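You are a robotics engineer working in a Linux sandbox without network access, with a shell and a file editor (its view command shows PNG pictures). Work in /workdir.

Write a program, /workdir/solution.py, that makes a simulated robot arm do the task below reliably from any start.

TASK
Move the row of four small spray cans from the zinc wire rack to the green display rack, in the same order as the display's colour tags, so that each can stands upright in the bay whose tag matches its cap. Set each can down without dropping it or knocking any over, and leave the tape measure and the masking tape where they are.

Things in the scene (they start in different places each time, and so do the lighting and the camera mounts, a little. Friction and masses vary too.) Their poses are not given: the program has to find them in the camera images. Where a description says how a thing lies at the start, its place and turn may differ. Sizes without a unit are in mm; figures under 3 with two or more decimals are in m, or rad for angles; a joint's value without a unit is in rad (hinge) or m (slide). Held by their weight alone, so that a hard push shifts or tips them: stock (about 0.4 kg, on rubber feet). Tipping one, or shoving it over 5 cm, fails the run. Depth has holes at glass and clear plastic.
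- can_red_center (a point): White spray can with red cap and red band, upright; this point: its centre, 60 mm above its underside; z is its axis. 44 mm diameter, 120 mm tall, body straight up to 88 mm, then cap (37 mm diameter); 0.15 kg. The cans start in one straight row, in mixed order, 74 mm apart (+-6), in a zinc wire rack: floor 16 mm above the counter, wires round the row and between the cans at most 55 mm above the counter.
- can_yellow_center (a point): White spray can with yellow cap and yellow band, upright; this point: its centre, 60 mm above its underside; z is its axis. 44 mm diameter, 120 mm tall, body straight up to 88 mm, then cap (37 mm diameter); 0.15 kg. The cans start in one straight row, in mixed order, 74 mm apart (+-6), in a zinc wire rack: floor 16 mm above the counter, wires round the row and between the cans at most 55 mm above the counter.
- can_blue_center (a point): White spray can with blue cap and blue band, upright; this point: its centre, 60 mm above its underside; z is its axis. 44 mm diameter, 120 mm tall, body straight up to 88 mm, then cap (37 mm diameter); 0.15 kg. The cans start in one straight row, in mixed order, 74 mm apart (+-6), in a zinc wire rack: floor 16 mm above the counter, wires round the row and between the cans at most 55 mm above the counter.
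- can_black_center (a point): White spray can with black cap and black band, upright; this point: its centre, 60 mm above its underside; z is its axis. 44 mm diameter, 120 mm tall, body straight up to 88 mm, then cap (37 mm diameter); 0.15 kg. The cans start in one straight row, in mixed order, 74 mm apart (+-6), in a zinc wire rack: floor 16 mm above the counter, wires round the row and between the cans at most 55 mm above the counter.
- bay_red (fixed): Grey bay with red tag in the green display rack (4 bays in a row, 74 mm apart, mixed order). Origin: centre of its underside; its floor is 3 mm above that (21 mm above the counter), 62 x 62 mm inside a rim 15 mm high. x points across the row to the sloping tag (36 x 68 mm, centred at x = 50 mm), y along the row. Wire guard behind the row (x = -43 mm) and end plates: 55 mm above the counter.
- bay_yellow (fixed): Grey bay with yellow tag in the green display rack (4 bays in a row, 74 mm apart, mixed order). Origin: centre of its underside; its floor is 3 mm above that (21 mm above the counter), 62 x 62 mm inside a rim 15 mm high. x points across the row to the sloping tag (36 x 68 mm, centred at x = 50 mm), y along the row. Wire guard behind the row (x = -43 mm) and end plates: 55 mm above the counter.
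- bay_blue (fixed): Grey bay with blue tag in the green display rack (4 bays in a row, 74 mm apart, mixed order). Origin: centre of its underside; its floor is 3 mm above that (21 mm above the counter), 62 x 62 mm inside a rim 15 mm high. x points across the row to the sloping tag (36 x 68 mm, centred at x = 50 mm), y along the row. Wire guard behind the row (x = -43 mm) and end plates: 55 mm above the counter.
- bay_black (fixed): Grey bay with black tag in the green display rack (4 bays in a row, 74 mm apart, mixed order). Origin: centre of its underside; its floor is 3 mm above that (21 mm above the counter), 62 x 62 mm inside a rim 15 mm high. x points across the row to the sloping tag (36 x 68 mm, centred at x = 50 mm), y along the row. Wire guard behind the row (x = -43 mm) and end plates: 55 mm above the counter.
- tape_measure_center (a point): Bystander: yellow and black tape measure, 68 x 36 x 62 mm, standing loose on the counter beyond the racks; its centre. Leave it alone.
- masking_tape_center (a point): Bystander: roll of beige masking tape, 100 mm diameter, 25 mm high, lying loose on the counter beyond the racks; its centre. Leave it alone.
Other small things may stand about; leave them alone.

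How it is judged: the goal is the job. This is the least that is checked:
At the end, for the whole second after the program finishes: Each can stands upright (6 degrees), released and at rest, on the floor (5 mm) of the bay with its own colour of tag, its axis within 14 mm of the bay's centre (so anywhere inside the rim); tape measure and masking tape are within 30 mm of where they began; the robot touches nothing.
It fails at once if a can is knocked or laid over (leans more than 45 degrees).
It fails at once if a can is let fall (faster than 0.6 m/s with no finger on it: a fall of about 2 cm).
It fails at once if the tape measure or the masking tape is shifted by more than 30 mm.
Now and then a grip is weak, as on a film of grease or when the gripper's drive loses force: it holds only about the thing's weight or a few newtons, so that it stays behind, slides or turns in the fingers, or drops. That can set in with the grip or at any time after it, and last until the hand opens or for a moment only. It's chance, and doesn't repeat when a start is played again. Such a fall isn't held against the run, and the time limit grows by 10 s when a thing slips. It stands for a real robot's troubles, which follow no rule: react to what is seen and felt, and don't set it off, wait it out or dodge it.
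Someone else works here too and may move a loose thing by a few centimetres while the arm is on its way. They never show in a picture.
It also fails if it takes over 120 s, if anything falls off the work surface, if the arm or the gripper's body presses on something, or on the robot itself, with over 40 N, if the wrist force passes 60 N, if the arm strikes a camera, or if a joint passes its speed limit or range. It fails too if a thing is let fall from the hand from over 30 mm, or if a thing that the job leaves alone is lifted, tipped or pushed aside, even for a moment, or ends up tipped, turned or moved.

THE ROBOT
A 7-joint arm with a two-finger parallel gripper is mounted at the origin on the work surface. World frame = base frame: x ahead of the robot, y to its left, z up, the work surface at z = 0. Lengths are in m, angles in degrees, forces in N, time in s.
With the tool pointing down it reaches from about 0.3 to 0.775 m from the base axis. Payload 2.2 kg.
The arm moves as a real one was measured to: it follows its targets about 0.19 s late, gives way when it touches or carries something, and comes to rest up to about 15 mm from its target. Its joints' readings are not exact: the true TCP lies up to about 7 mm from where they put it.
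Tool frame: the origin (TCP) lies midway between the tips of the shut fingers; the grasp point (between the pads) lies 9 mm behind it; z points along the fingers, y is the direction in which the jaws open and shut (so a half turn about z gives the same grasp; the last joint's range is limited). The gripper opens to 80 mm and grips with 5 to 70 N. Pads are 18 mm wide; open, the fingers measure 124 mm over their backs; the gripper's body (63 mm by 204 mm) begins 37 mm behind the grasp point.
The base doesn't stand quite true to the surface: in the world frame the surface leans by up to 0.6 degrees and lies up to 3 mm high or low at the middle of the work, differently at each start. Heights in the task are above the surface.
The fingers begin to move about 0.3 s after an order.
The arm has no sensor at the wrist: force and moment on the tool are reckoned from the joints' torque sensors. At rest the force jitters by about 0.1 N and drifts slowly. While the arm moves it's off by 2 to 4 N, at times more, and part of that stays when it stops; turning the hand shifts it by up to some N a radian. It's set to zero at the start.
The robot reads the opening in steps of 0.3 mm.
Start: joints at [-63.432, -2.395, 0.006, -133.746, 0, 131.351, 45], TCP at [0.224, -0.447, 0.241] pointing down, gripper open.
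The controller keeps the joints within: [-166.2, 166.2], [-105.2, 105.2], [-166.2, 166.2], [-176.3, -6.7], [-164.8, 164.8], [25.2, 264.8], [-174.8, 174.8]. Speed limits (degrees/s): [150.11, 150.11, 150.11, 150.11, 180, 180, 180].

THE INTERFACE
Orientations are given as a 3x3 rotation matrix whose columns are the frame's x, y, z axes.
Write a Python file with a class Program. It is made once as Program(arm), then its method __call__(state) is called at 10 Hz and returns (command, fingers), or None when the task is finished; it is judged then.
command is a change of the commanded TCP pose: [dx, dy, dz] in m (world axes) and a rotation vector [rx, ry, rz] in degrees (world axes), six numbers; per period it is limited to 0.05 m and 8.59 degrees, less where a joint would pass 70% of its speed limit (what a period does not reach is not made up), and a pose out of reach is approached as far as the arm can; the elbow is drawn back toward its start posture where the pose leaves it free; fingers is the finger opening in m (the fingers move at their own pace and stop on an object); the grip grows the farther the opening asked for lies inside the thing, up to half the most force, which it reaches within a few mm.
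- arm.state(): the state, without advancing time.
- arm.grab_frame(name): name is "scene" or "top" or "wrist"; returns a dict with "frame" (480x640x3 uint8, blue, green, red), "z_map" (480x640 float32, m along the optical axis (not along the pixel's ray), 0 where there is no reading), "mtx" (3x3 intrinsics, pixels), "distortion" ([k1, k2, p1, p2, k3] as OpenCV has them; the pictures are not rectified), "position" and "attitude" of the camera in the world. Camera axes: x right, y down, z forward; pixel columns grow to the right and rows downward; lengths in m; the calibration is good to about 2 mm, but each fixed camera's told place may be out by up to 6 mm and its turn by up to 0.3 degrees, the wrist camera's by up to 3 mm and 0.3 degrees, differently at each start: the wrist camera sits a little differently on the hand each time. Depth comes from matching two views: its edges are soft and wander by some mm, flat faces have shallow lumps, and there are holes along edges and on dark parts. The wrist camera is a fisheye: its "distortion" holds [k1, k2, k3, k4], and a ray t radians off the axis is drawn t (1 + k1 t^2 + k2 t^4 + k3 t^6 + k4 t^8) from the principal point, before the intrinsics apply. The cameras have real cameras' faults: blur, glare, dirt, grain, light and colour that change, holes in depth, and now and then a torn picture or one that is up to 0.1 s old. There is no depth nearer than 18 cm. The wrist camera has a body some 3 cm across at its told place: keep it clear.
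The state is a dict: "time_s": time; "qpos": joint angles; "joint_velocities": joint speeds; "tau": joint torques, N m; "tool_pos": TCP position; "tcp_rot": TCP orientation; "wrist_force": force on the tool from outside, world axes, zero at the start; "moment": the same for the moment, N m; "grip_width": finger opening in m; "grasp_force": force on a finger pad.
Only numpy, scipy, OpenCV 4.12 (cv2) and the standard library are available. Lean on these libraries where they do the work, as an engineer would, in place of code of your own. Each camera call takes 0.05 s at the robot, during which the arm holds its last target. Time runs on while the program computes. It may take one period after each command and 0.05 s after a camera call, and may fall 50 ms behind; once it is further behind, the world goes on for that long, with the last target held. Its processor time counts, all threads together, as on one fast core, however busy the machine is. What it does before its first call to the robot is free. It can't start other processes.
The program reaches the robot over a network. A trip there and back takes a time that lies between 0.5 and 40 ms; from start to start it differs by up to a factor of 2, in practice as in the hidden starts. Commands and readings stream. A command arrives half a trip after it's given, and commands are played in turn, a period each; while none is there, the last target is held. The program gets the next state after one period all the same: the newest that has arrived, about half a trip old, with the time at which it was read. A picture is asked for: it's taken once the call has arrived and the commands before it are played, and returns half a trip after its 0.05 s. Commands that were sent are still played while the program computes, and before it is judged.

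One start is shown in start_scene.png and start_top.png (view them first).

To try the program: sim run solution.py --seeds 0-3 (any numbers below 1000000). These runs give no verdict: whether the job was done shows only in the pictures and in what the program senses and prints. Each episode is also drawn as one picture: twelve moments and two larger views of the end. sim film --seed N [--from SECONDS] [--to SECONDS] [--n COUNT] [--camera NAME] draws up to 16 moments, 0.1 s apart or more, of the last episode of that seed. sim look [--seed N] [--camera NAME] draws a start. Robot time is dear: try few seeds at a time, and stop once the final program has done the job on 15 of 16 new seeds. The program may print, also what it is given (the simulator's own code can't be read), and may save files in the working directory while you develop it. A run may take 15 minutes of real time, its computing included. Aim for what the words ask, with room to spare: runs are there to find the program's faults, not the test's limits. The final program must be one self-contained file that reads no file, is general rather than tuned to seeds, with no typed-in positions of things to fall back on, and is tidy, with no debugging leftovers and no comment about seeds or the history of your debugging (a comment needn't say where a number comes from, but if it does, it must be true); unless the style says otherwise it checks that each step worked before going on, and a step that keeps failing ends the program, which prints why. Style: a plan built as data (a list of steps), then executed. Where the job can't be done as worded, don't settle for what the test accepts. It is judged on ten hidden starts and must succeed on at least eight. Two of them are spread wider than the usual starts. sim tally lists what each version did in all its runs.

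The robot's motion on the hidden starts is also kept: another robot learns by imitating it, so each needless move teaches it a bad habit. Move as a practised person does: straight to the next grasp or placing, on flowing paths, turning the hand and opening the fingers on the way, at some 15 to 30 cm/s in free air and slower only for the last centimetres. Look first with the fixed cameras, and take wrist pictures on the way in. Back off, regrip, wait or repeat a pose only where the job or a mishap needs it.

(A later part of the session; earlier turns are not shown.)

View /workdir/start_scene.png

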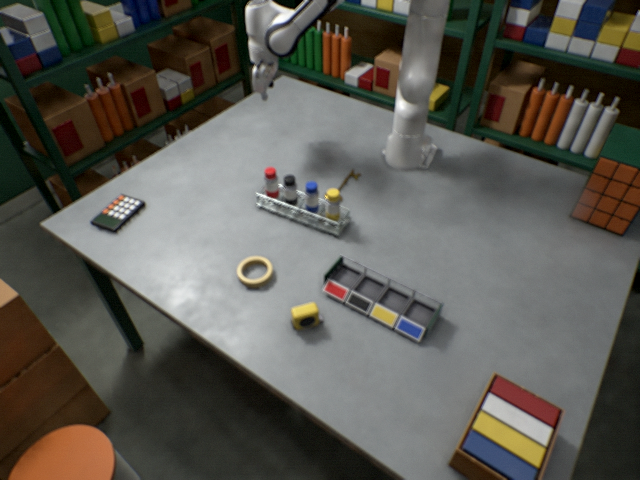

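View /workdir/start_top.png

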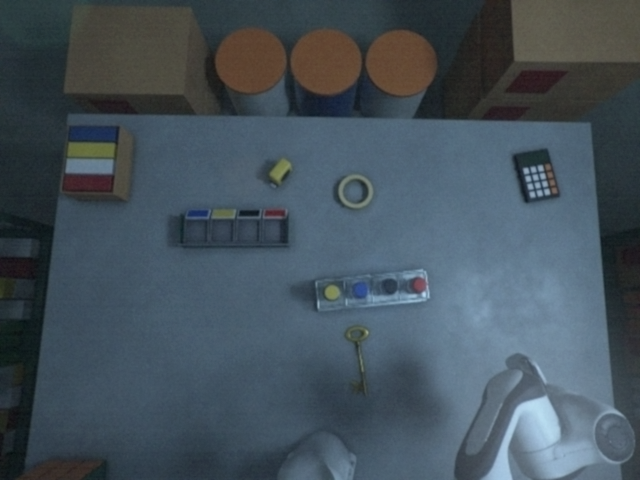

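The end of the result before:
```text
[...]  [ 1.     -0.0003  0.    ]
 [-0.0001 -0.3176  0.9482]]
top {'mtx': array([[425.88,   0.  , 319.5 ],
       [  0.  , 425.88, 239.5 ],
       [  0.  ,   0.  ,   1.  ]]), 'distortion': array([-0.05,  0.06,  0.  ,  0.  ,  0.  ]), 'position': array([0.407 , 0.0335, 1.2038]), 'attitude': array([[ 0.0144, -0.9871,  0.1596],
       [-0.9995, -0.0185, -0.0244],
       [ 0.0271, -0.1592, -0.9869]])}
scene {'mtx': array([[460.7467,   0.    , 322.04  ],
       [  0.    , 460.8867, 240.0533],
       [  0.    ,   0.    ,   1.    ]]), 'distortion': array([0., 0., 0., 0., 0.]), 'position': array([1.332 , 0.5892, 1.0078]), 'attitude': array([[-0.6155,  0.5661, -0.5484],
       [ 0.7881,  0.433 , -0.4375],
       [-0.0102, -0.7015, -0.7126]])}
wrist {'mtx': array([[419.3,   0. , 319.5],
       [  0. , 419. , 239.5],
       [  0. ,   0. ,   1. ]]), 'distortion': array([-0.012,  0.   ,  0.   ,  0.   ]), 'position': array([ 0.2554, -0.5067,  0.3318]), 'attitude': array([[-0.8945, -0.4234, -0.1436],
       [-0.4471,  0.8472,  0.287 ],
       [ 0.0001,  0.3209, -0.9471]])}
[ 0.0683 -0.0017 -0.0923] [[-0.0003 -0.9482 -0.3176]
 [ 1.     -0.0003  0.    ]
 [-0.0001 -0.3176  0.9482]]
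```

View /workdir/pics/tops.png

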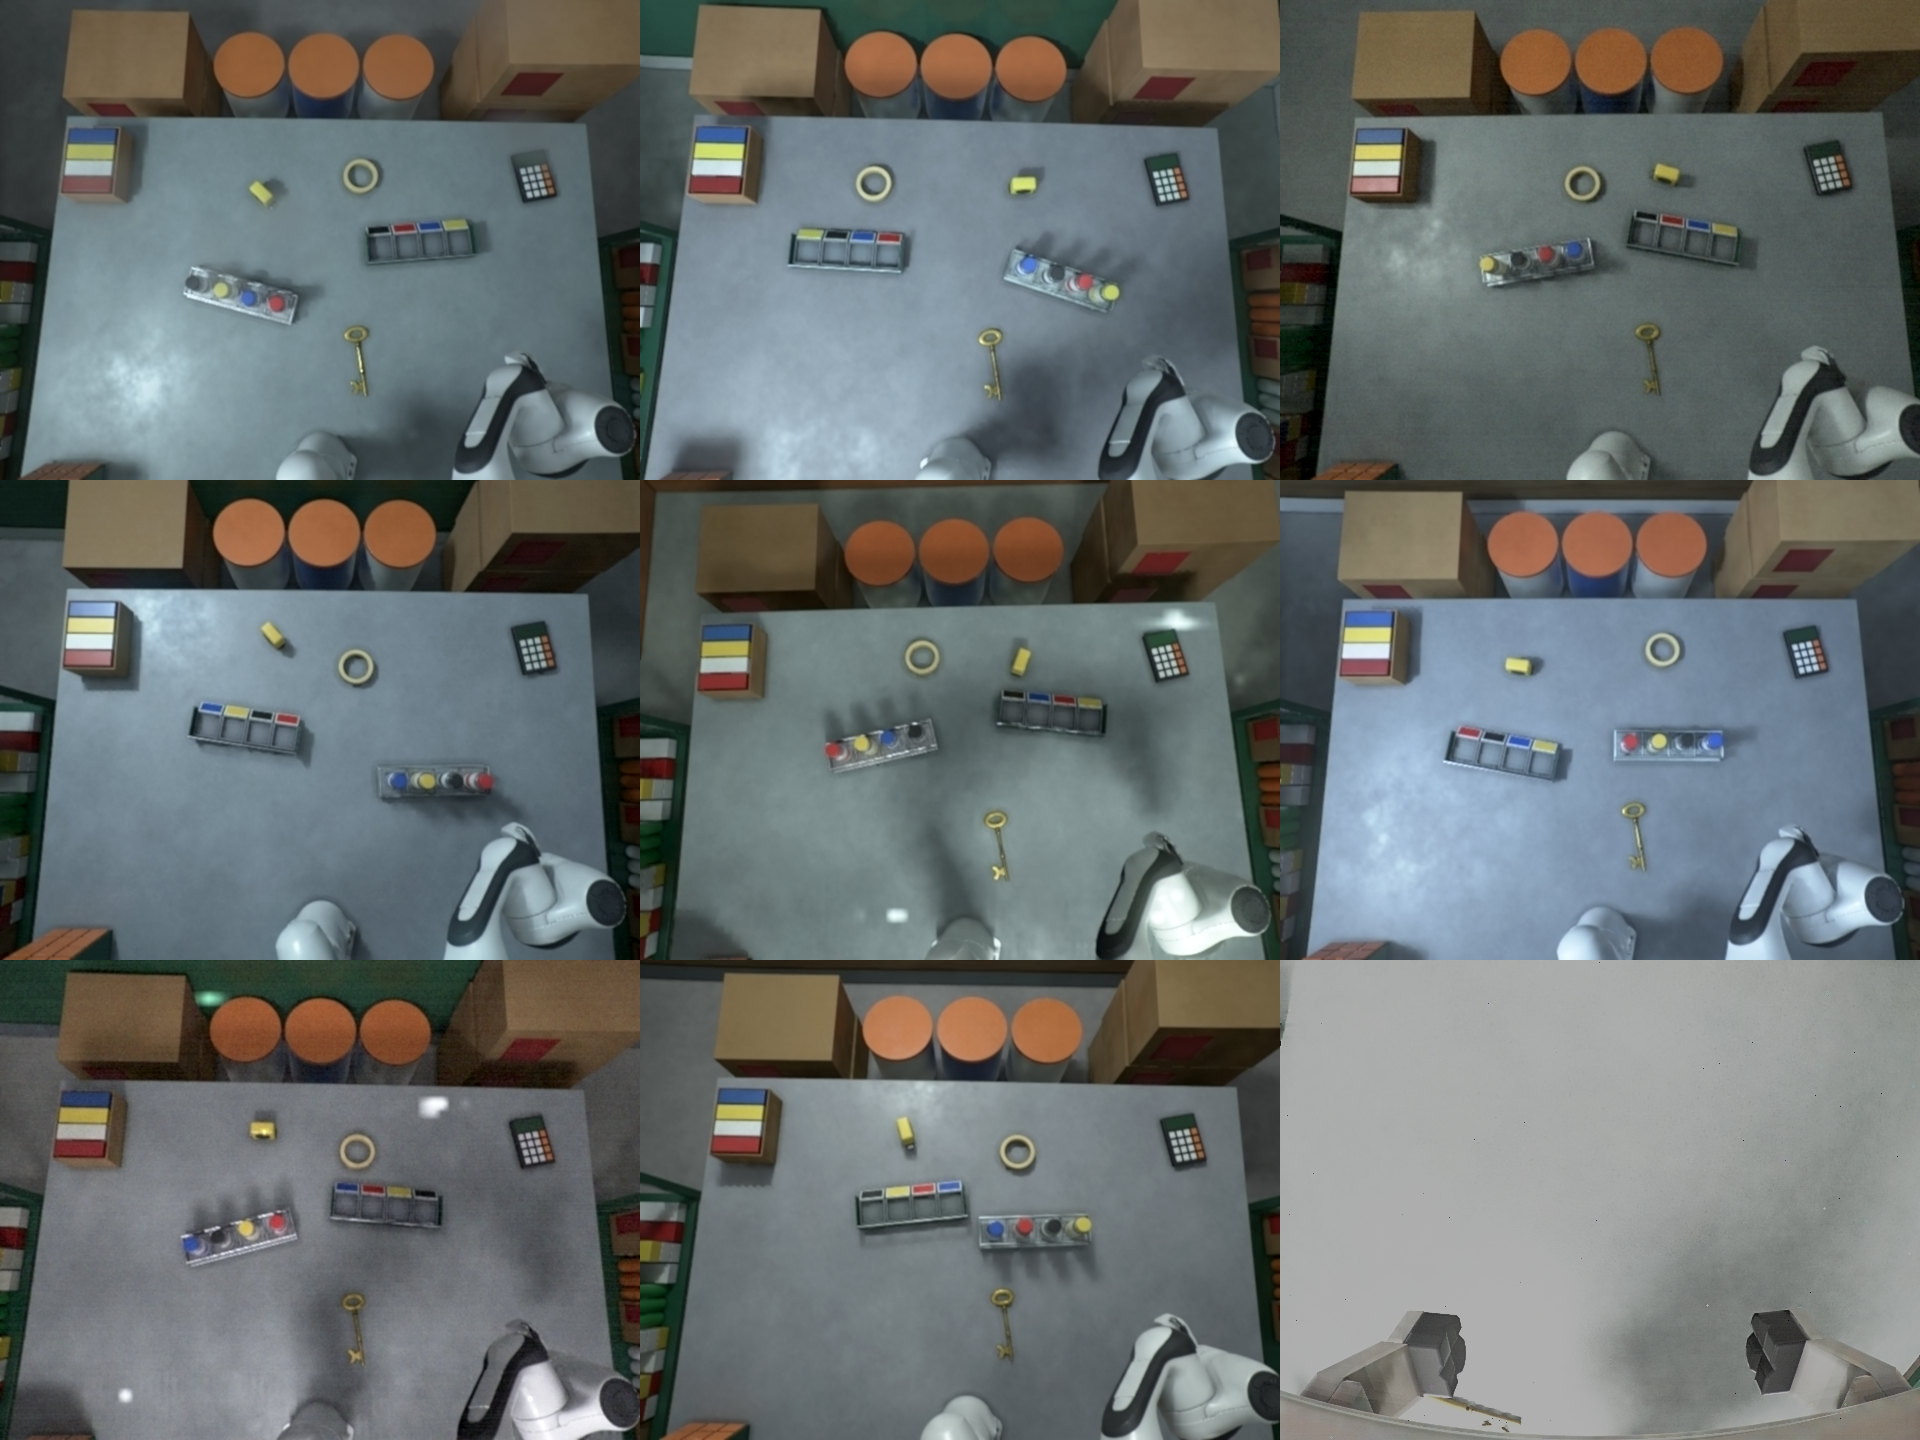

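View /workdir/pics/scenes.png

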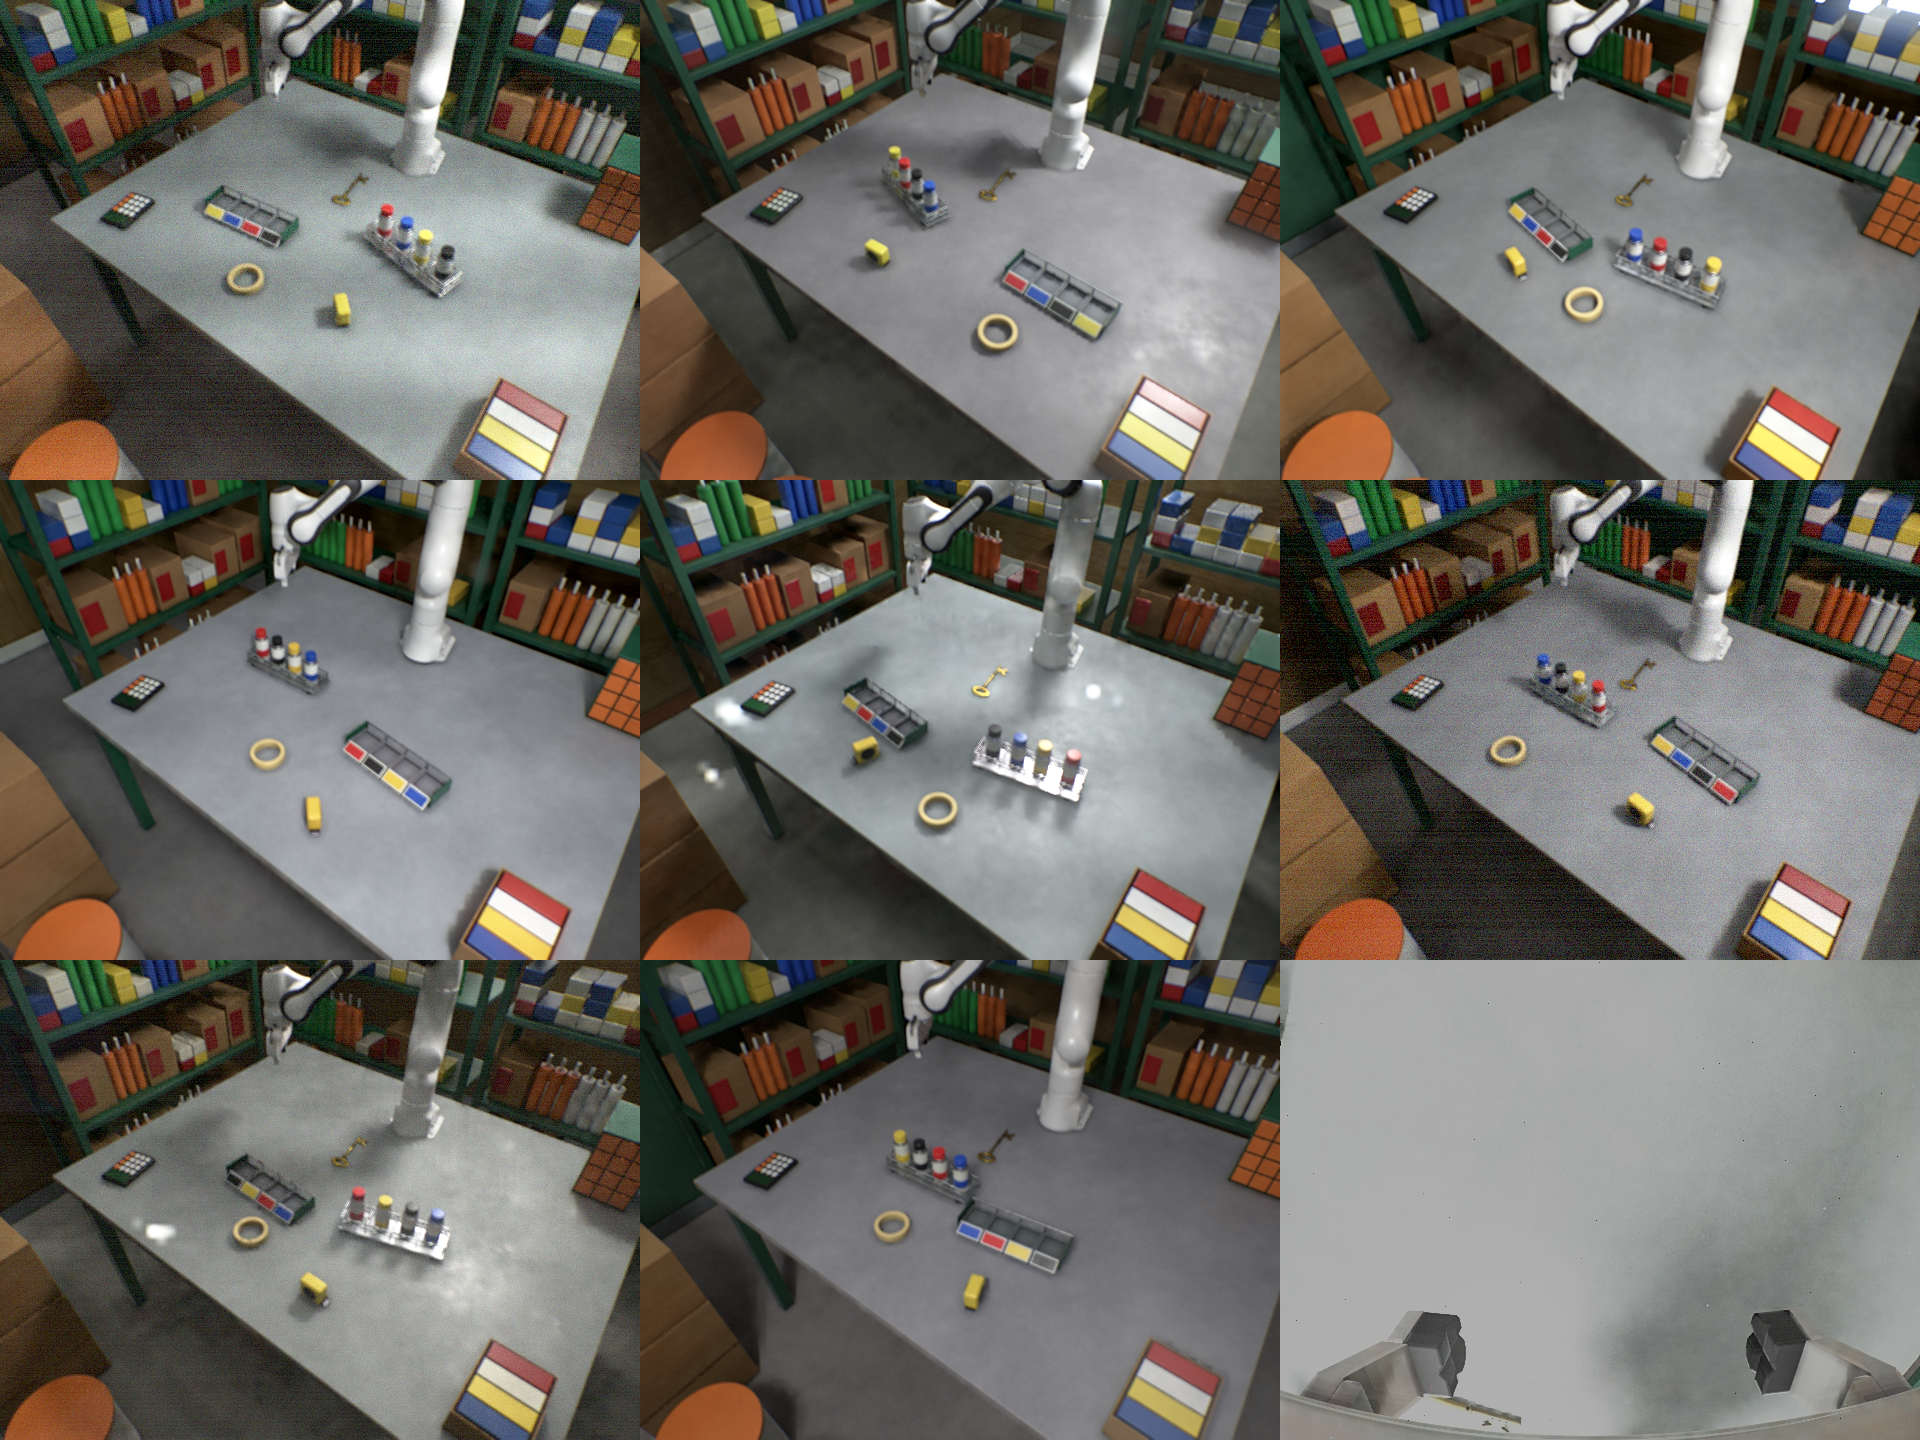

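```bash
cd /workdir; cat > v2.py <<'E'
import pickle,numpy as np,cv2
np.set_printoptions(precision=4,suppress=True)
D=[pickle.load(open(f'data/s{i}.pkl','rb')) for i in range(8)]
def cloud(f):
    u,v=np.meshgrid(np.arange(640.),np.arange(480.))
    n=cv2.undistortPoints(np.stack([u,v],-1).reshape(-1,1,2),f['mtx'],f['distortion']).reshape(480,640,2)
    r=np.dstack([n,np.ones((480,640))])
    return (r*f['z_map'][...,None])@f['attitude'].T+f['position']
rows=[]
for i,d in enumerate(D):
  row=[]
  for n in ('top','scene'):
    f=d[n][0];P=cloud(f);ok=f['z_map']>0
    m=ok&(abs(P[...,2])<.02)&(P[...,0]>.25)&(P[...,0]<.8)&(abs(P[...,1])<.45)
    A=np.c_[P[m][:,:2]-[.5,0],np.ones(m.sum())];c=np.linalg.lstsq(A,P[m][:,2],rcond=None)[0];print(i,n,c,np.std(A@c-P[m][:,2]))
    h=cv2.applyColorMap(np.clip((P[...,2]+.01)/.16*255,0,255).astype(np.uint8),cv2.COLORMAP_TURBO);h[~ok]=0
    for im in (f['frame'],h): row.append(cv2.resize(im[140:350,170:510],None,fx=1.45,fy=1.45,interpolation=cv2.INTER_NEAREST))
  rows.append(np.hstack(row))
cv2.imwrite('pics/d.png',np.vstack([rows[i] for i in (0,1,4,6)]))
E
python3 v2.py
```

View /workdir/pics/d.png

```text
0 top [-0.0022  0.0046  0.0043] 0.0038788212928260136
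0 scene [-0.0041  0.0072  0.0067] 0.004146212619736647
1 top [-0.0047  0.0058 -0.0038] 0.00583316086636805
1 scene [-0.0048  0.0081 -0.0068] 0.007922707693690743
2 top [ 0.0056  0.0064 -0.0027] 0.005816501807210427
2 scene [0.0015 0.0084 0.0003] 0.005784892061541487
3 top [ 0.0097 -0.001   0.0033] 0.0038002139133653822
3 scene [ 0.0096  0.0029 -0.0069] 0.00774739941371826
4 top [-0.0016 -0.0023 -0.004 ] 0.006124527474316917
4 scene [-0.0061 -0.0012  0.0122] 0.0034959179338029563
5 top [-0.0013  0.0093  0.0056] 0.003545233569920469
5 scene [-0.0065  0.005   0.0005] 0.005408782921679195
6 top [-0.0029 -0.002   0.0008] 0.004407817845037584
6 scene [-0.0045  0.0019  0.0062] 0.004381886460749662
7 top [0.01   0.0068 0.0023] 0.0037789041173833518
7 scene [ 0.0013  0.0073 -0.0015] 0.006088520593832038
```

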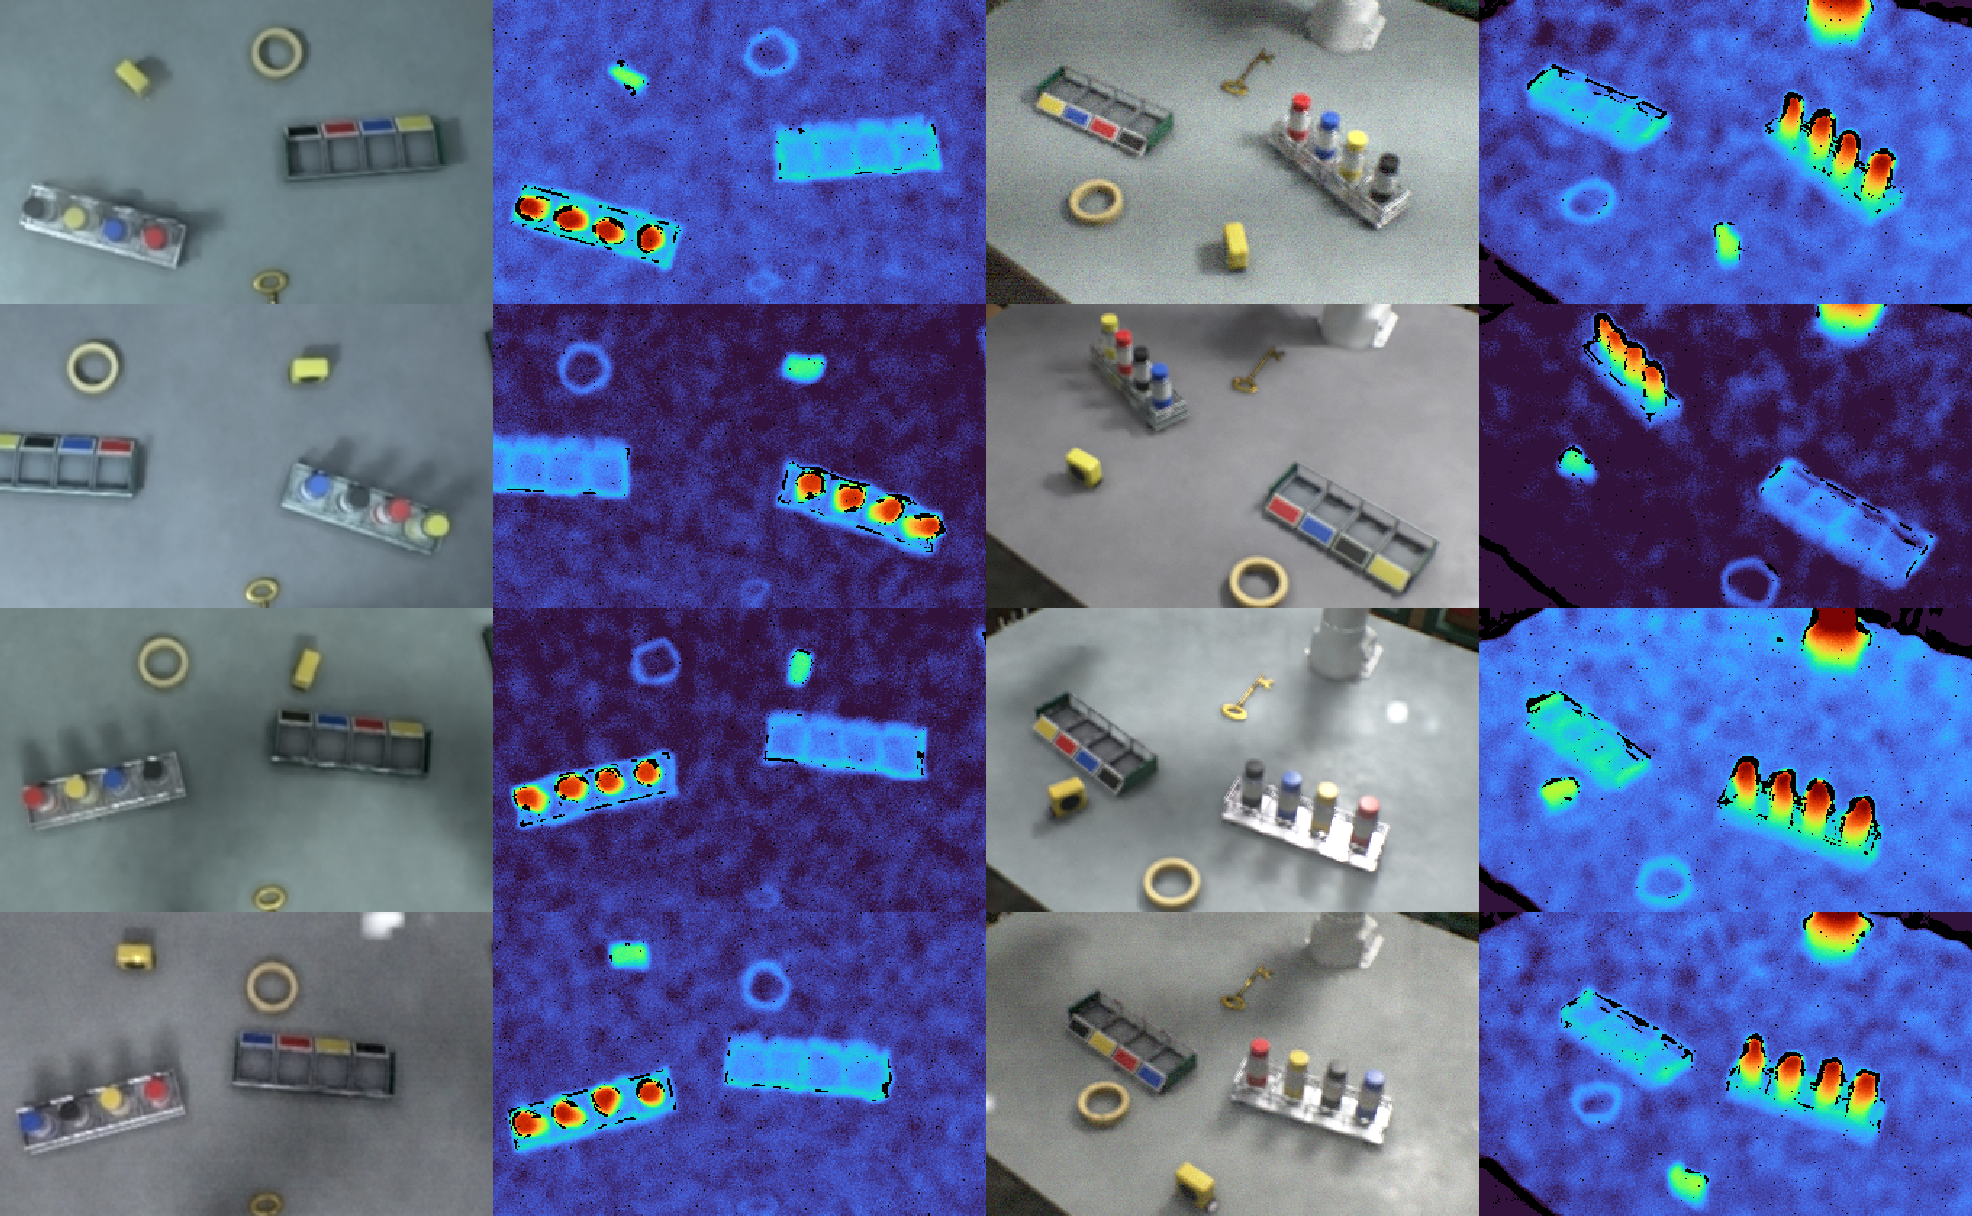

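```bash
cd /workdir; cat > per.py <<'E'
import itertools
import cv2
import numpy as np
from scipy import ndimage
from scipy.optimize import linear_sum_assignment, least_squares
from scipy.spatial.transform import Rotation

cv2.setNumThreads(1)

COLOURS = ("red", "yellow", "blue", "black")
CAN_HEIGHT, CAN_RADIUS, CAP_RADIUS = 0.120, 0.022, 0.0185
STOCK_FLOOR, BAY_FLOOR, PITCH = 0.016, 0.021, 0.074
TAG_X, TAG_Z = 0.050, 0.030
BAY_Y = (np.arange(4) - 1.5) * PITCH


class Failure(Exception):
    """A step did not have its intended effect."""


def turn(angle):
    return Rotation.from_euler("z", angle).as_matrix()


class Picture:
    """A camera frame with its projection model."""

    def __init__(self, shot, fisheye=False):
        self.image, self.depth = shot["frame"], shot["z_map"]
        self.mtx = np.asarray(shot["mtx"], float)
        self.distortion = np.asarray(shot["distortion"], float)
        self.origin = np.asarray(shot["position"], float)
        self.attitude = np.asarray(shot["attitude"], float)
        self.fisheye = fisheye

    def project(self, points):
        local = ((points - self.origin) @ self.attitude).reshape(-1, 1, 3)
        local[..., 2] = np.maximum(local[..., 2], 1e-3)
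        model = cv2.fisheye if self.fisheye else cv2
        pixels = model.projectPoints(local, np.zeros(3), np.zeros(3), self.mtx, self.distortion)[0]
        return pixels.reshape(np.shape(points)[:-1] + (2,))

    def rays(self, pixels):
        """World directions through the pixels, of unit length along the optical axis."""
        model = cv2.fisheye if self.fisheye else cv2
        flat = model.undistortPoints(np.asarray(pixels, float).reshape(-1, 1, 2), self.mtx, self.distortion)[:, 0]
        return np.c_[flat, np.ones(len(flat))] @ self.attitude.T

    def cloud(self, stride=1):
        rows, cols = np.nonzero(self.depth[::stride, ::stride] > 0)
        rows, cols = rows * stride, cols * stride
        return self.origin + self.rays(np.c_[cols, rows]) * self.depth[rows, cols, None], self.image[rows, cols]

    def sample(self, pixels):
        grid = pixels.reshape(-1, pixels.shape[-2], 2).astype(np.float32)
        return cv2.remap(self.image, grid, None, cv2.INTER_LINEAR).reshape(pixels.shape[:-1] + (3,)).astype(np.float32)


class Overview:
    """What a fixed camera sees within the arm's reach, with heights taken above the counter."""
    CELL = 0.004
    CORNER = np.array([0.10, -0.70])
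    SHAPE = (200, 350)

    def __init__(self, picture):
        self.picture = picture
        points, colours = picture.cloud()
        reach = np.hypot(points[:, 0], points[:, 1])
        cells = np.floor((points[:, :2] - self.CORNER) / self.CELL + 0.5).astype(int)
        keep = (reach > 0.2) & (reach < 0.9) & (points[:, 2] > -0.03) & np.all((cells >= 0) & (cells < self.SHAPE), axis=1)
        points, self.colours, self.cells = points[keep], colours[keep], cells[keep]
        basis = np.c_[points[:, :2], np.ones(len(points))]
        self.plane = np.array([0, 0, np.median(points[:, 2])])
        for band in (0.012, 0.006, 0.005):
            flat = np.flatnonzero(np.abs(points[:, 2] - basis @ self.plane) < band)[::10]
            self.plane = np.linalg.lstsq(basis[flat], points[flat, 2], rcond=None)[0]
        self.grey = np.median(self.colours[flat], axis=0)
        self.xy, self.height = points[:, :2], points[:, 2] - basis @ self.plane

    def layer(self, low, high):
        """Map of the cells that hold points between two heights."""
        mask = np.zeros(self.SHAPE, np.uint8)
        mask[tuple(self.cells[(self.height > low) & (self.height < high)].T)] = 1
        return cv2.morphologyEx(mask, cv2.MORPH_CLOSE, np.ones((3, 3), np.uint8))

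    def colour(self, points):
        """White-balanced colours at points given as x, y and height above the counter."""
        world = np.array(points, float)
        world[..., 2] += world[..., :2] @ self.plane[:2] + self.plane[2]
        return self.picture.sample(self.picture.project(world)) / self.grey


def likeness(bgr):
    """How red, yellow, blue and black white-balanced colours are (the counter is 1, 1, 1)."""
    b, g, r = np.moveaxis(bgr, -1, 0)
    top = np.maximum(np.maximum(b, g), r)
    chroma = np.stack([r - np.maximum(g, b), np.minimum(r, g) - b, b - np.maximum(r, g)], -1) / (top[..., None] + 0.2)
    black = 0.5 * np.clip(1.0 - top, 0, 1) - np.maximum(chroma.max(-1), 0)
    return np.concatenate([chroma, black[..., None]], -1)


def name_colours(views, patches):
    """Give each of four patches of points a different colour; returns the names and their scores."""
    scores = np.mean([likeness(view.colour(patches)).mean(1) for view in views], axis=0)
    rows, cols = linear_sum_assignment(scores, maximize=True)
    return [COLOURS[c] for c in cols], scores[rows, cols]


def patch(half_x, half_y):
    x, y = np.meshgrid(np.linspace(-half_x, half_x, 5), np.linspace(-half_y, half_y, 5))
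    return np.c_[x.ravel(), y.ravel(), np.zeros(x.size)]


def standing_caps(view):
    """Centres (x, y, height) of the cap-sized things at the height of an upright can's cap."""
    count, labels, stats, centres = cv2.connectedComponentsWithStats(view.layer(0.108, 0.165))
    caps = []
    for label in range(1, count):
        if 15 < stats[label, 4] and stats[label, 2:4].max() * view.CELL < 0.065:
            xy = view.CORNER + centres[label, ::-1] * view.CELL
            near = np.linalg.norm(view.xy - xy, axis=1) < CAP_RADIUS
            caps.append(np.r_[xy, np.percentile(view.height[near], 75)])
    return caps


def find_stock(views):
    """The row of cans, as colour -> (x, y), and the heading of the row."""
    best, best_error = None, 0.02
    for row in itertools.combinations(standing_caps(views[0]), 4):
        xy = np.array(row)[:, :2]
        along = np.linalg.svd(xy - xy.mean(0))[2][0]
        xy = xy[np.argsort(xy @ along)]
        error = np.linalg.norm(xy - xy.mean(0) - np.outer(BAY_Y, along), axis=1).max()
        if error < best_error:
            best, best_error, heading = xy, error, np.arctan2(along[1], along[0])
    if best is None:
        raise Failure("no row of four cans in view")
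    tops = np.c_[best, np.full(4, STOCK_FLOOR + CAN_HEIGHT - 0.003)]
    names, scores = name_colours(views, tops[:, None] + patch(0.008, 0.008))
    print(names, scores, best_error)
    return dict(zip(names, best)), heading


def find_display(views):
    """The display rack's pose (x, y, heading of the tags) and its colours in order along y."""
    view = views[0]
    raised = view.layer(0.012, 0.06) - 2.0 * cv2.dilate(view.layer(0.08, 0.165), np.ones((7, 7), np.uint8))
    raised = raised.astype(np.float32)
    x, y = np.mgrid[-48:49, -48:49] * view.CELL

    def match(angle, step):
        across = np.abs(x * np.cos(angle) + y * np.sin(angle))[::step, ::step]
        along = np.abs(y * np.cos(angle) - x * np.sin(angle))[::step, ::step]
        outside = np.maximum(across - 0.058, along - 0.155)
        shape = np.clip(-outside / view.CELL, -1, 1) * (outside < 0.02)
        score = cv2.filter2D(raised[::step, ::step], -1, (shape / shape.clip(0).sum()).astype(np.float32), borderType=cv2.BORDER_CONSTANT)
        _, peak, _, cell = cv2.minMaxLoc(score)
        return peak, angle, tuple(view.CORNER + np.array(cell[::-1]) * step * view.CELL)

    _, angle, _ = max(match(a, 2) for a in np.radians(np.arange(-90, 90, 6)))
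    peak, angle, middle = max(match(angle + a, 1) for a in np.radians(np.arange(-4, 5)))
    options = []
    for heading in (angle, angle + np.pi):
        centre = np.r_[middle, 0] - turn(heading)[:, 0] * 0.011
        tags = np.c_[np.full(4, TAG_X), BAY_Y, np.full(4, TAG_Z)][:, None] + patch(0.007, 0.02)
        names, scores = name_colours(views, centre + tags @ turn(heading).T)
        options.append((scores.sum(), np.r_[centre[:2], heading], names, scores))
    _, pose, names, scores = max(options, key=lambda o: o[0])
    print(peak, pose, names, scores, [o[0] for o in options])
    return pose, names
E
cat > t1.py <<'E'
from per import *
import pickle,time
np.set_printoptions(precision=3,suppress=True)
for i in range(8):
    d=pickle.load(open(f'data/s{i}.pkl','rb'));t=time.process_time()
    V=[Overview(Picture(d[n][0])) for n in('top','scene')];t1=time.process_time()
    print(i,find_stock(V));find_display(V);print(t1-t,time.process_time()-t1)
    try: print(' scene',find_stock(V[::-1]))
    except Failure as e: print(e)
    find_display(V[::-1])
E
python3 t1.py
```

```text
['red', 'blue', 'yellow', 'black'] [0.555 0.359 0.335 0.185] 0.003593895045882109
0 ({'red': array([0.41 , 0.119]), 'blue': array([0.425, 0.195]), 'yellow': array([0.443, 0.262]), 'black': array([0.464, 0.334])}, np.float64(1.3239295532726696))
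0.9322236776351929 [ 0.581 -0.273  0.087] ['yellow', 'blue', 'red', 'black'] [0.321 0.303 0.448 0.244] [np.float64(1.3155582517105038), np.float64(0.15805916041566928)]
0.36042601800000007 0.298788434
no row of four cans in view
0.7953558564186096 [ 0.577 -0.269  0.087] ['yellow', 'blue', 'red', 'black'] [0.284 0.25  0.388 0.184] [np.float64(1.1059421275834613), np.float64(0.13882341508997667)]
['yellow', 'red', 'black', 'blue'] [0.427 0.51  0.255 0.355] 0.003436155393925392
1 ({'yellow': array([ 0.452, -0.384]), 'red': array([ 0.481, -0.316]), 'black': array([ 0.501, -0.247]), 'blue': array([ 0.525, -0.172])}, np.float64(1.2466109158875147))
0.9323212504386902 [ 0.549  0.32  -0.017] ['red', 'blue', 'black', 'yellow'] [0.363 0.228 0.159 0.263] [np.float64(1.0116441004076107), np.float64(0.06118533344622322)]
0.32937878499999984 0.28880893200000024
no row of four cans in view
0.7925978302955627 [ 0.553  0.313 -0.052] ['red', 'blue', 'black', 'yellow'] [0.406 0.301 0.277 0.372] [np.float64(1.3562294472591834), np.float64(0.06994799503852989)]
['yellow', 'black', 'red', 'blue'] [0.379 0.235 0.52  0.403] 0.0025478537936824896
2 ({'yellow': array([0.51 , 0.324]), 'black': array([0.522, 0.248]), 'red': array([0.536, 0.176]), 'blue': array([0.544, 0.101])}, np.float64(-1.414800511387359))
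0.9204835295677185 [ 0.585 -0.194 -0.175] ['yellow', 'blue', 'red', 'black'] [0.344 0.36  0.474 0.282] [np.float64(1.4597392484467415), np.float64(0.1386896640262708)]
0.30001349600000005 0.30143559500000006
['yellow', 'black', 'red', 'blue'] [0.359 0.233 0.504 0.352] 0.004280413307570676
 scene ({'yellow': array([0.498, 0.327]), 'black': array([0.516, 0.248]), 'red': array([0.526, 0.176]), 'blue': array([0.533, 0.104])}, np.float64(-1.4181956263533262))
0.829344630241394 [ 0.573 -0.19  -0.209] ['yellow', 'blue', 'red', 'black'] [0.181 0.197 0.309 0.169] [np.float64(0.8555143069201704), np.float64(0.12231886763511224)]
['red', 'black', 'yellow', 'blue'] [0.587 0.341 0.393 0.38 ] 0.0032567584396461994
3 ({'red': array([ 0.405, -0.423]), 'black': array([ 0.406, -0.343]), 'yellow': array([ 0.405, -0.271]), 'blue': array([ 0.402, -0.199])}, np.float64(1.5845918762732978))
0.9378617405891418 [ 0.537  0.23  -0.14 ] ['red', 'black', 'yellow', 'blue'] [0.461 0.18  0.329 0.287] [np.float64(1.2577891335872928), np.float64(0.14916692252113228)]
0.3110391899999998 0.28901135300000025
['blue', 'yellow', 'black', 'red'] [0.376 0.391 0.329 0.579] 0.0066673082235929925
 scene ({'blue': array([ 0.406, -0.202]), 'yellow': array([ 0.406, -0.271]), 'black': array([ 0.414, -0.343]), 'red': array([ 0.404, -0.417])}, np.float64(-1.5699591008676088))
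0.8259413838386536 [ 0.537  0.222 -0.14 ] ['red', 'black', 'yellow', 'blue'] [0.522 0.251 0.367 0.337] [np.float64(1.476437647413852), np.float64(0.14245452336509692)]
['red', 'yellow', 'blue', 'black'] [0.37  0.231 0.269 0.23 ] 0.005327846826399632
4 ({'red': array([0.527, 0.341]), 'yellow': array([0.544, 0.261]), 'blue': array([0.553, 0.193]), 'black': array([0.566, 0.122])}, np.float64(-1.3986530183339545))
0.9346566200256348 [ 0.613 -0.27  -0.14 ] ['yellow', 'red', 'blue', 'black'] [0.25  0.359 0.227 0.241] [np.float64(1.0771928392711436), np.float64(0.23703828983011027)]
0.2999218629999998 0.2881068020000006
['red', 'yellow', 'blue', 'black'] [0.364 0.219 0.274 0.242] 0.0050213318042260455
 scene ({'red': array([0.527, 0.339]), 'yellow': array([0.538, 0.258]), 'blue': array([0.552, 0.19 ]), 'black': array([0.57 , 0.119])}, np.float64(-1.3759609870057843))
0.8417350053787231 [ 0.613 -0.259 -0.07 ] ['yellow', 'red', 'blue', 'black'] [0.336 0.452 0.229 0.128] [np.float64(1.1446686326975275), np.float64(0.2633849524448188)]
['red', 'yellow', 'black', 'blue'] [0.506 0.376 0.24  0.378] 0.0028356415737491986
5 ({'red': array([ 0.515, -0.072]), 'yellow': array([ 0.514, -0.15 ]), 'black': array([ 0.516, -0.222]), 'blue': array([ 0.517, -0.3  ])}, np.float64(-1.562791494529577))
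0.9415438771247864 [ 0.481  0.286 -0.175] ['yellow', 'blue', 'black', 'red'] [0.306 0.28  0.145 0.378] [np.float64(1.1079147975950017), np.float64(0.08179438156744036)]
0.31154715799999977 0.30107390600000006
['blue', 'black', 'yellow', 'red'] [0.344 0.251 0.359 0.476] 0.006153562667835221
 scene ({'blue': array([ 0.518, -0.31 ]), 'black': array([ 0.516, -0.228]), 'yellow': array([ 0.52 , -0.162]), 'red': array([ 0.508, -0.086])}, np.float64(1.6065211853179757))
0.8278376460075378 [ 0.477  0.278 -0.192] ['yellow', 'blue', 'black', 'red'] [0.273 0.265 0.153 0.408] [np.float64(1.0996589400370804), np.float64(0.06071191097963738)]
['blue', 'black', 'yellow', 'red'] [0.261 0.137 0.352 0.481] 0.006380452111142967
6 ({'blue': array([0.47 , 0.329]), 'black': array([0.489, 0.26 ]), 'yellow': array([0.517, 0.19 ]), 'red': array([0.529, 0.112])}, np.float64(-1.295397995818496))
0.9138269424438477 [ 0.589 -0.179 -0.07 ] ['black', 'yellow', 'red', 'blue'] [0.279 0.298 0.408 0.281] [np.float64(1.2657184083585182), np.float64(0.15580269652120607)]
0.31349256000000025 0.2757784059999997
no row of four cans in view
0.7941566109657288 [ 0.593 -0.171 -0.052] ['black', 'yellow', 'red', 'blue'] [0.305 0.325 0.413 0.279] [np.float64(1.3232465262640418), np.float64(0.15395767947795147)]
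['yellow', 'black', 'red', 'blue'] [0.429 0.29  0.581 0.402] 0.0045763668020037595
7 ({'yellow': array([ 0.521, -0.289]), 'black': array([ 0.519, -0.213]), 'red': array([ 0.518, -0.138]), 'blue': array([ 0.509, -0.06 ])}, np.float64(1.620621095256291))
0.9413032531738281 [0.569 0.17  0.14 ] ['blue', 'red', 'yellow', 'black'] [0.324 0.48  0.323 0.073] [np.float64(1.1999246100286243), np.float64(0.061927513629199404)]
0.27151201199999964 0.27244144400000003
['yellow', 'black', 'red', 'blue'] [0.392 0.291 0.585 0.396] 0.0054155005483318116
 scene ({'yellow': array([ 0.51, -0.29]), 'black': array([ 0.507, -0.214]), 'red': array([ 0.51 , -0.139]), 'blue': array([ 0.498, -0.067])}, np.float64(1.6170120383029527))
0.8091248869895935 [0.565 0.17  0.14 ] ['blue', 'red', 'yellow', 'black'] [0.297 0.438 0.299 0.039] [np.float64(1.0728718449642238), np.float64(0.059040656106801634)]
```

```bash
cd /workdir; (cat per.py; cat <<'E'

import pickle
class Program:
    def __init__(s, arm):
        s.arm=arm; s.g=s.run(); s.log=[]; s.shots=[]
    def __call__(s, st):
        s.st=st
        r=next(s.g,None)
        if r is None: pickle.dump((s.log,s.shots,s.info),open('data/e_%s.pkl'%s.tag,'wb'))
        return r
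    def step(s,p,yaw,shot=False):
        if shot: s.shots.append((s.ph,s.st,s.arm.grab_frame('wrist'),s.arm.state()))
        R=turn(yaw)@np.diag([1.,-1,-1])
        c=np.r_[p+s.off-s.p,Rotation.from_matrix(R@s.R.T).as_rotvec(degrees=True)]
        s.p=p+s.off;s.R=R;s.ref=p;s.yaw=yaw
        s.log.append((s.ph,s.st,s.p.copy(),R,p.copy(),s.f))
        yield c,s.f
    def go(s,p,yaw,v=.25,look=0,settle=0):
        p=np.array(p);p0=s.ref.copy();y0=s.yaw
        n=int(max(np.linalg.norm(p-p0)/v*15,abs(yaw-y0)*12,6))
        for i in range(1,n+1):
            u=i/n;u=u*u*(3-2*u)
            yield from s.step(p0+(p-p0)*u,y0+(yaw-y0)*u,look and (n-i)%look==0 and n-i<10)
        for i in range(settle):
            if i>3: s.off+=.3*(p-s.st['tool_pos'])
            yield from s.step(p,yaw,i==settle-1)
    def run(s):
        V=[Overview(Picture(s.arm.grab_frame(n))) for n in('top','scene')]
        s.tag='%.5f'%V[0].picture.origin[0]
        cans,h=find_stock(V);pose,names=find_display(V);s.info=(cans,h,pose,names)
        s.p=s.st['tool_pos'].copy();s.ref=s.p.copy();s.R=s.st['tcp_rot'];s.yaw=np.arctan2(s.R[1,0],s.R[0,0]);s.off=np.zeros(3);s.f=.08
        h=h%np.pi
        for c,xy in cans.items():
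            b=pose[:2]+turn(pose[2])[:2,1]*BAY_Y[names.index(c)];hb=pose[2]+np.pi/2
            s.ph=c,'over';yield from s.go([*xy,.19],h,look=4,settle=10)
            s.ph=c,'down';yield from s.go([*xy,.109],h,.12,look=4,settle=10)
            s.ph=c,'close';s.f=.02
            for i in range(12): yield from s.step(s.ref,h,i==11)
            s.ph=c,'lift';yield from s.go([*xy,.27],h,look=8)
            s.ph=c,'carry';yield from s.go([*b,.27],hb,look=4,settle=10)
            s.ph=c,'lower';yield from s.go([*b,.16],hb,look=4,settle=10)
            s.ph=c,'set';f0=s.st['wrist_force'][2]
            for i in range(25):
                yield from s.step(s.ref-[0,0,.003],hb)
                if s.st['wrist_force'][2]-f0>7: break
            s.ph=c,'open';s.f=.08
            for i in range(10): yield from s.step(s.ref,hb,i in(0,9))
            s.ph=c,'up';yield from s.go([*b,.19],hb,look=8)
E
) > exp.py; sim run exp.py --seeds 0-1; ls data pics
```

```text
seed 0: stopped at 79.53 s: the program stopped with an error, or used up its computing time (79.53 s, 0.13 s of it while the program computed)
  peaks (forces smoothed over 0.04 s; joint_speed as a share of its limit): {'wrist_N': 9.73, 'joint_speed': 0.26}
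  printed:
    Traceback (most recent call last):
      File "/workdir/exp.py", line 179, in __call__
        if r is None: pickle.dump((s.log,s.shots,s.info),open('data/e_%s.pkl'%s.tag,'wb'))
                      ~~~~~~~~~~~^^^^^^^^^^^^^^^^^^^^^^^^^^^^^^^^^^^^^^^^^^^^^^^^^^^^^^^^^
    OSError: [Errno 27] File too large
    ['red', 'blue', 'yellow', 'black'] [0.55533028 0.36717809 0.34139764 0.19751442] 0.003593895045882109
    0.9322236776351929 [ 0.58104186 -0.27295871  0.08726646] ['yellow', 'blue', 'red', 'black'] [0.32700571 0.29937476 0.45211678 0.24294258] [np.float64(1.3214398245851737), np.float64(0.140701589711338)]
seed 1: stopped at 79.99 s: the program stopped with an error, or used up its computing time (79.99 s, 0.12 s of it while the program computed)
  peaks (forces smoothed over 0.04 s; joint_speed as a share of its limit): {'wrist_N': 12.07, 'joint_speed': 0.33}
  printed:
    Traceback (most recent call last):
      File "/workdir/exp.py", line 179, in __call__
        if r is None: pickle.dump((s.log,s.shots,s.info),open('data/e_%s.pkl'%s.tag,'wb'))
                      ~~~~~~~~~~~^^^^^^^^^^^^^^^^^^^^^^^^^^^^^^^^^^^^^^^^^^^^^^^^^^^^^^^^^
    OSError: [Errno 27] File too large
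    ['yellow', 'red', 'black', 'blue'] [0.42863041 0.50958655 0.24589891 0.35334289] 0.003436155393925392
    0.9323212504386902 [ 0.54900168  0.32019198 -0.01745329] ['red', 'blue', 'black', 'yellow'] [0.36402904 0.22491789 0.14988486 0.26430508] [np.float64(1.003136882603602), np.float64(0.06837963512055102)]
seed 0 drawn, picture: /workdir/pics/film_10_0.png
seed 1 drawn, picture: /workdir/pics/film_10_1.png
2 run
data:
e_0.39791.pkl
e_0.40702.pkl
s0.pkl
s1.pkl
s2.pkl
s3.pkl
s4.pkl
s5.pkl
s6.pkl
s7.pkl

pics:
d.png
film_10_0.png
film_10_1.png
scenes.png
tops.png
```

View /workdir/pics/film_10_0.png

```bash
cd /workdir; ls -la data; cat > sal.py <<'E'
import pickle
for i,t in enumerate(('0.39791','0.40702')):
    u=pickle._Unpickler(open(f'data/e_{t}.pkl','rb'))
    try:u.load()
    except Exception as e: print(repr(e))
    log=u.metastack[0][0] if u.metastack[0] else u.metastack[1][0]
    shots=[x for m in u.metastack for x in m if isinstance(x,tuple) and len(x)==4 and isinstance(x[2],dict)]
    print(len(log),len(shots));pickle.dump((log,shots),open(f'data/e{i}.pkl','wb'))
E
python3 sal.py
```

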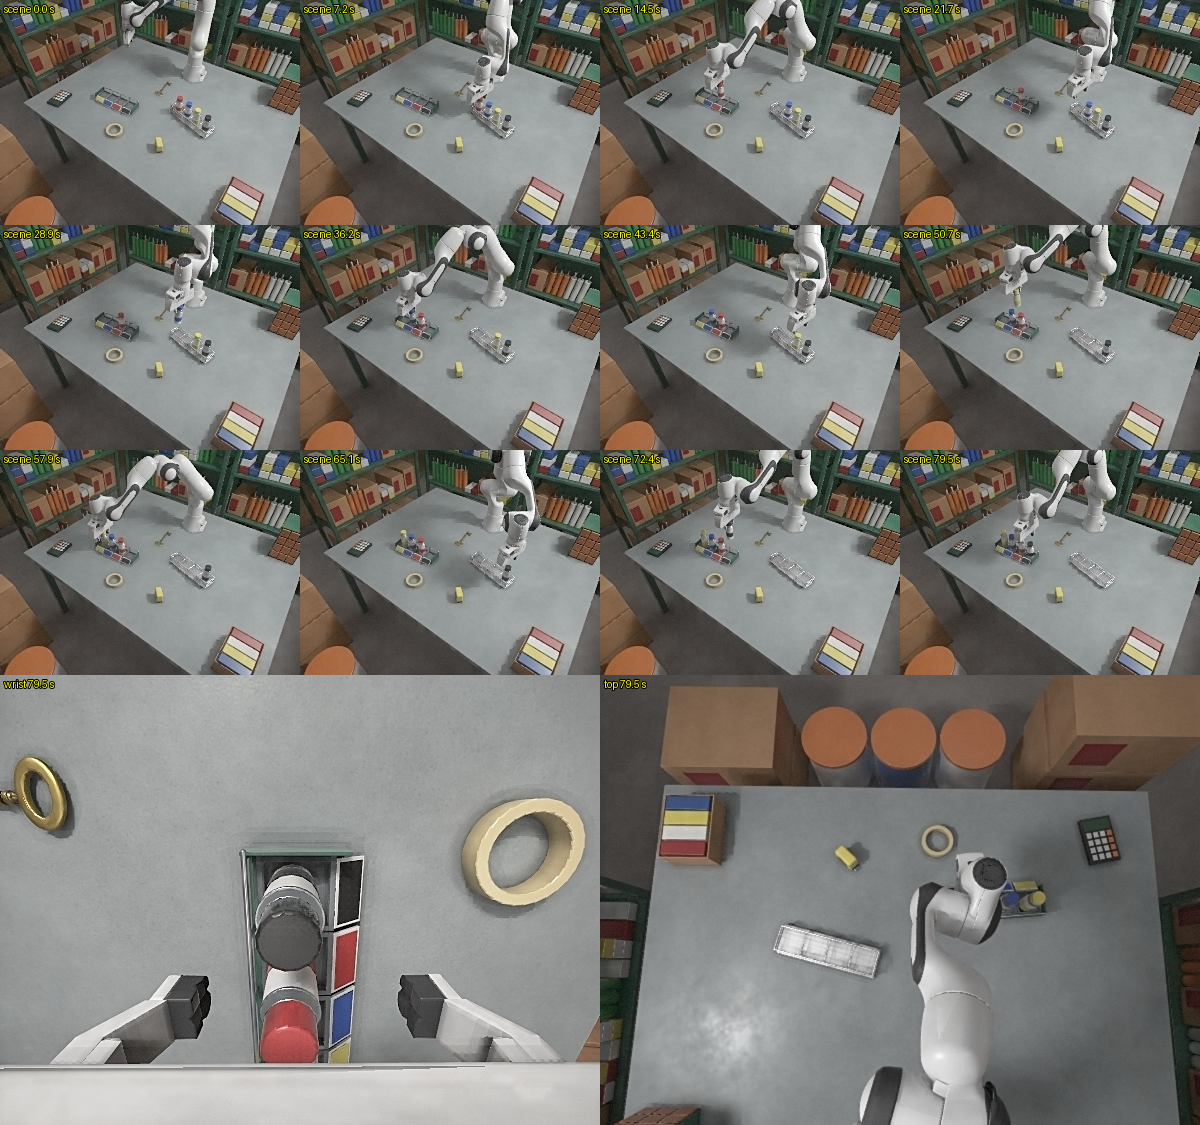

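```text
total 248712
drwxr-xr-x 2 agent agent     4096 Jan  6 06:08 .
drwxr-xr-x 4 agent agent     4096 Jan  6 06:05 ..
-rw-r--r-- 1 agent agent 67108864 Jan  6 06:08 e_0.39791.pkl
-rw-r--r-- 1 agent agent 67108864 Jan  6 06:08 e_0.40702.pkl
-rw-r--r-- 1 agent agent 15056831 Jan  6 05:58 s0.pkl
-rw-r--r-- 1 agent agent 15056831 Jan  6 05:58 s1.pkl
-rw-r--r-- 1 agent agent 15056831 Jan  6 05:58 s2.pkl
-rw-r--r-- 1 agent agent 15056831 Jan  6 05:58 s3.pkl
-rw-r--r-- 1 agent agent 15056831 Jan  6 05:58 s4.pkl
-rw-r--r-- 1 agent agent 15056831 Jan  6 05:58 s5.pkl
-rw-r--r-- 1 agent agent 15056831 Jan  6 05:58 s6.pkl
-rw-r--r-- 1 agent agent 15056831 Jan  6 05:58 s7.pkl
EOFError()
733 30
EOFError()
729 30
```

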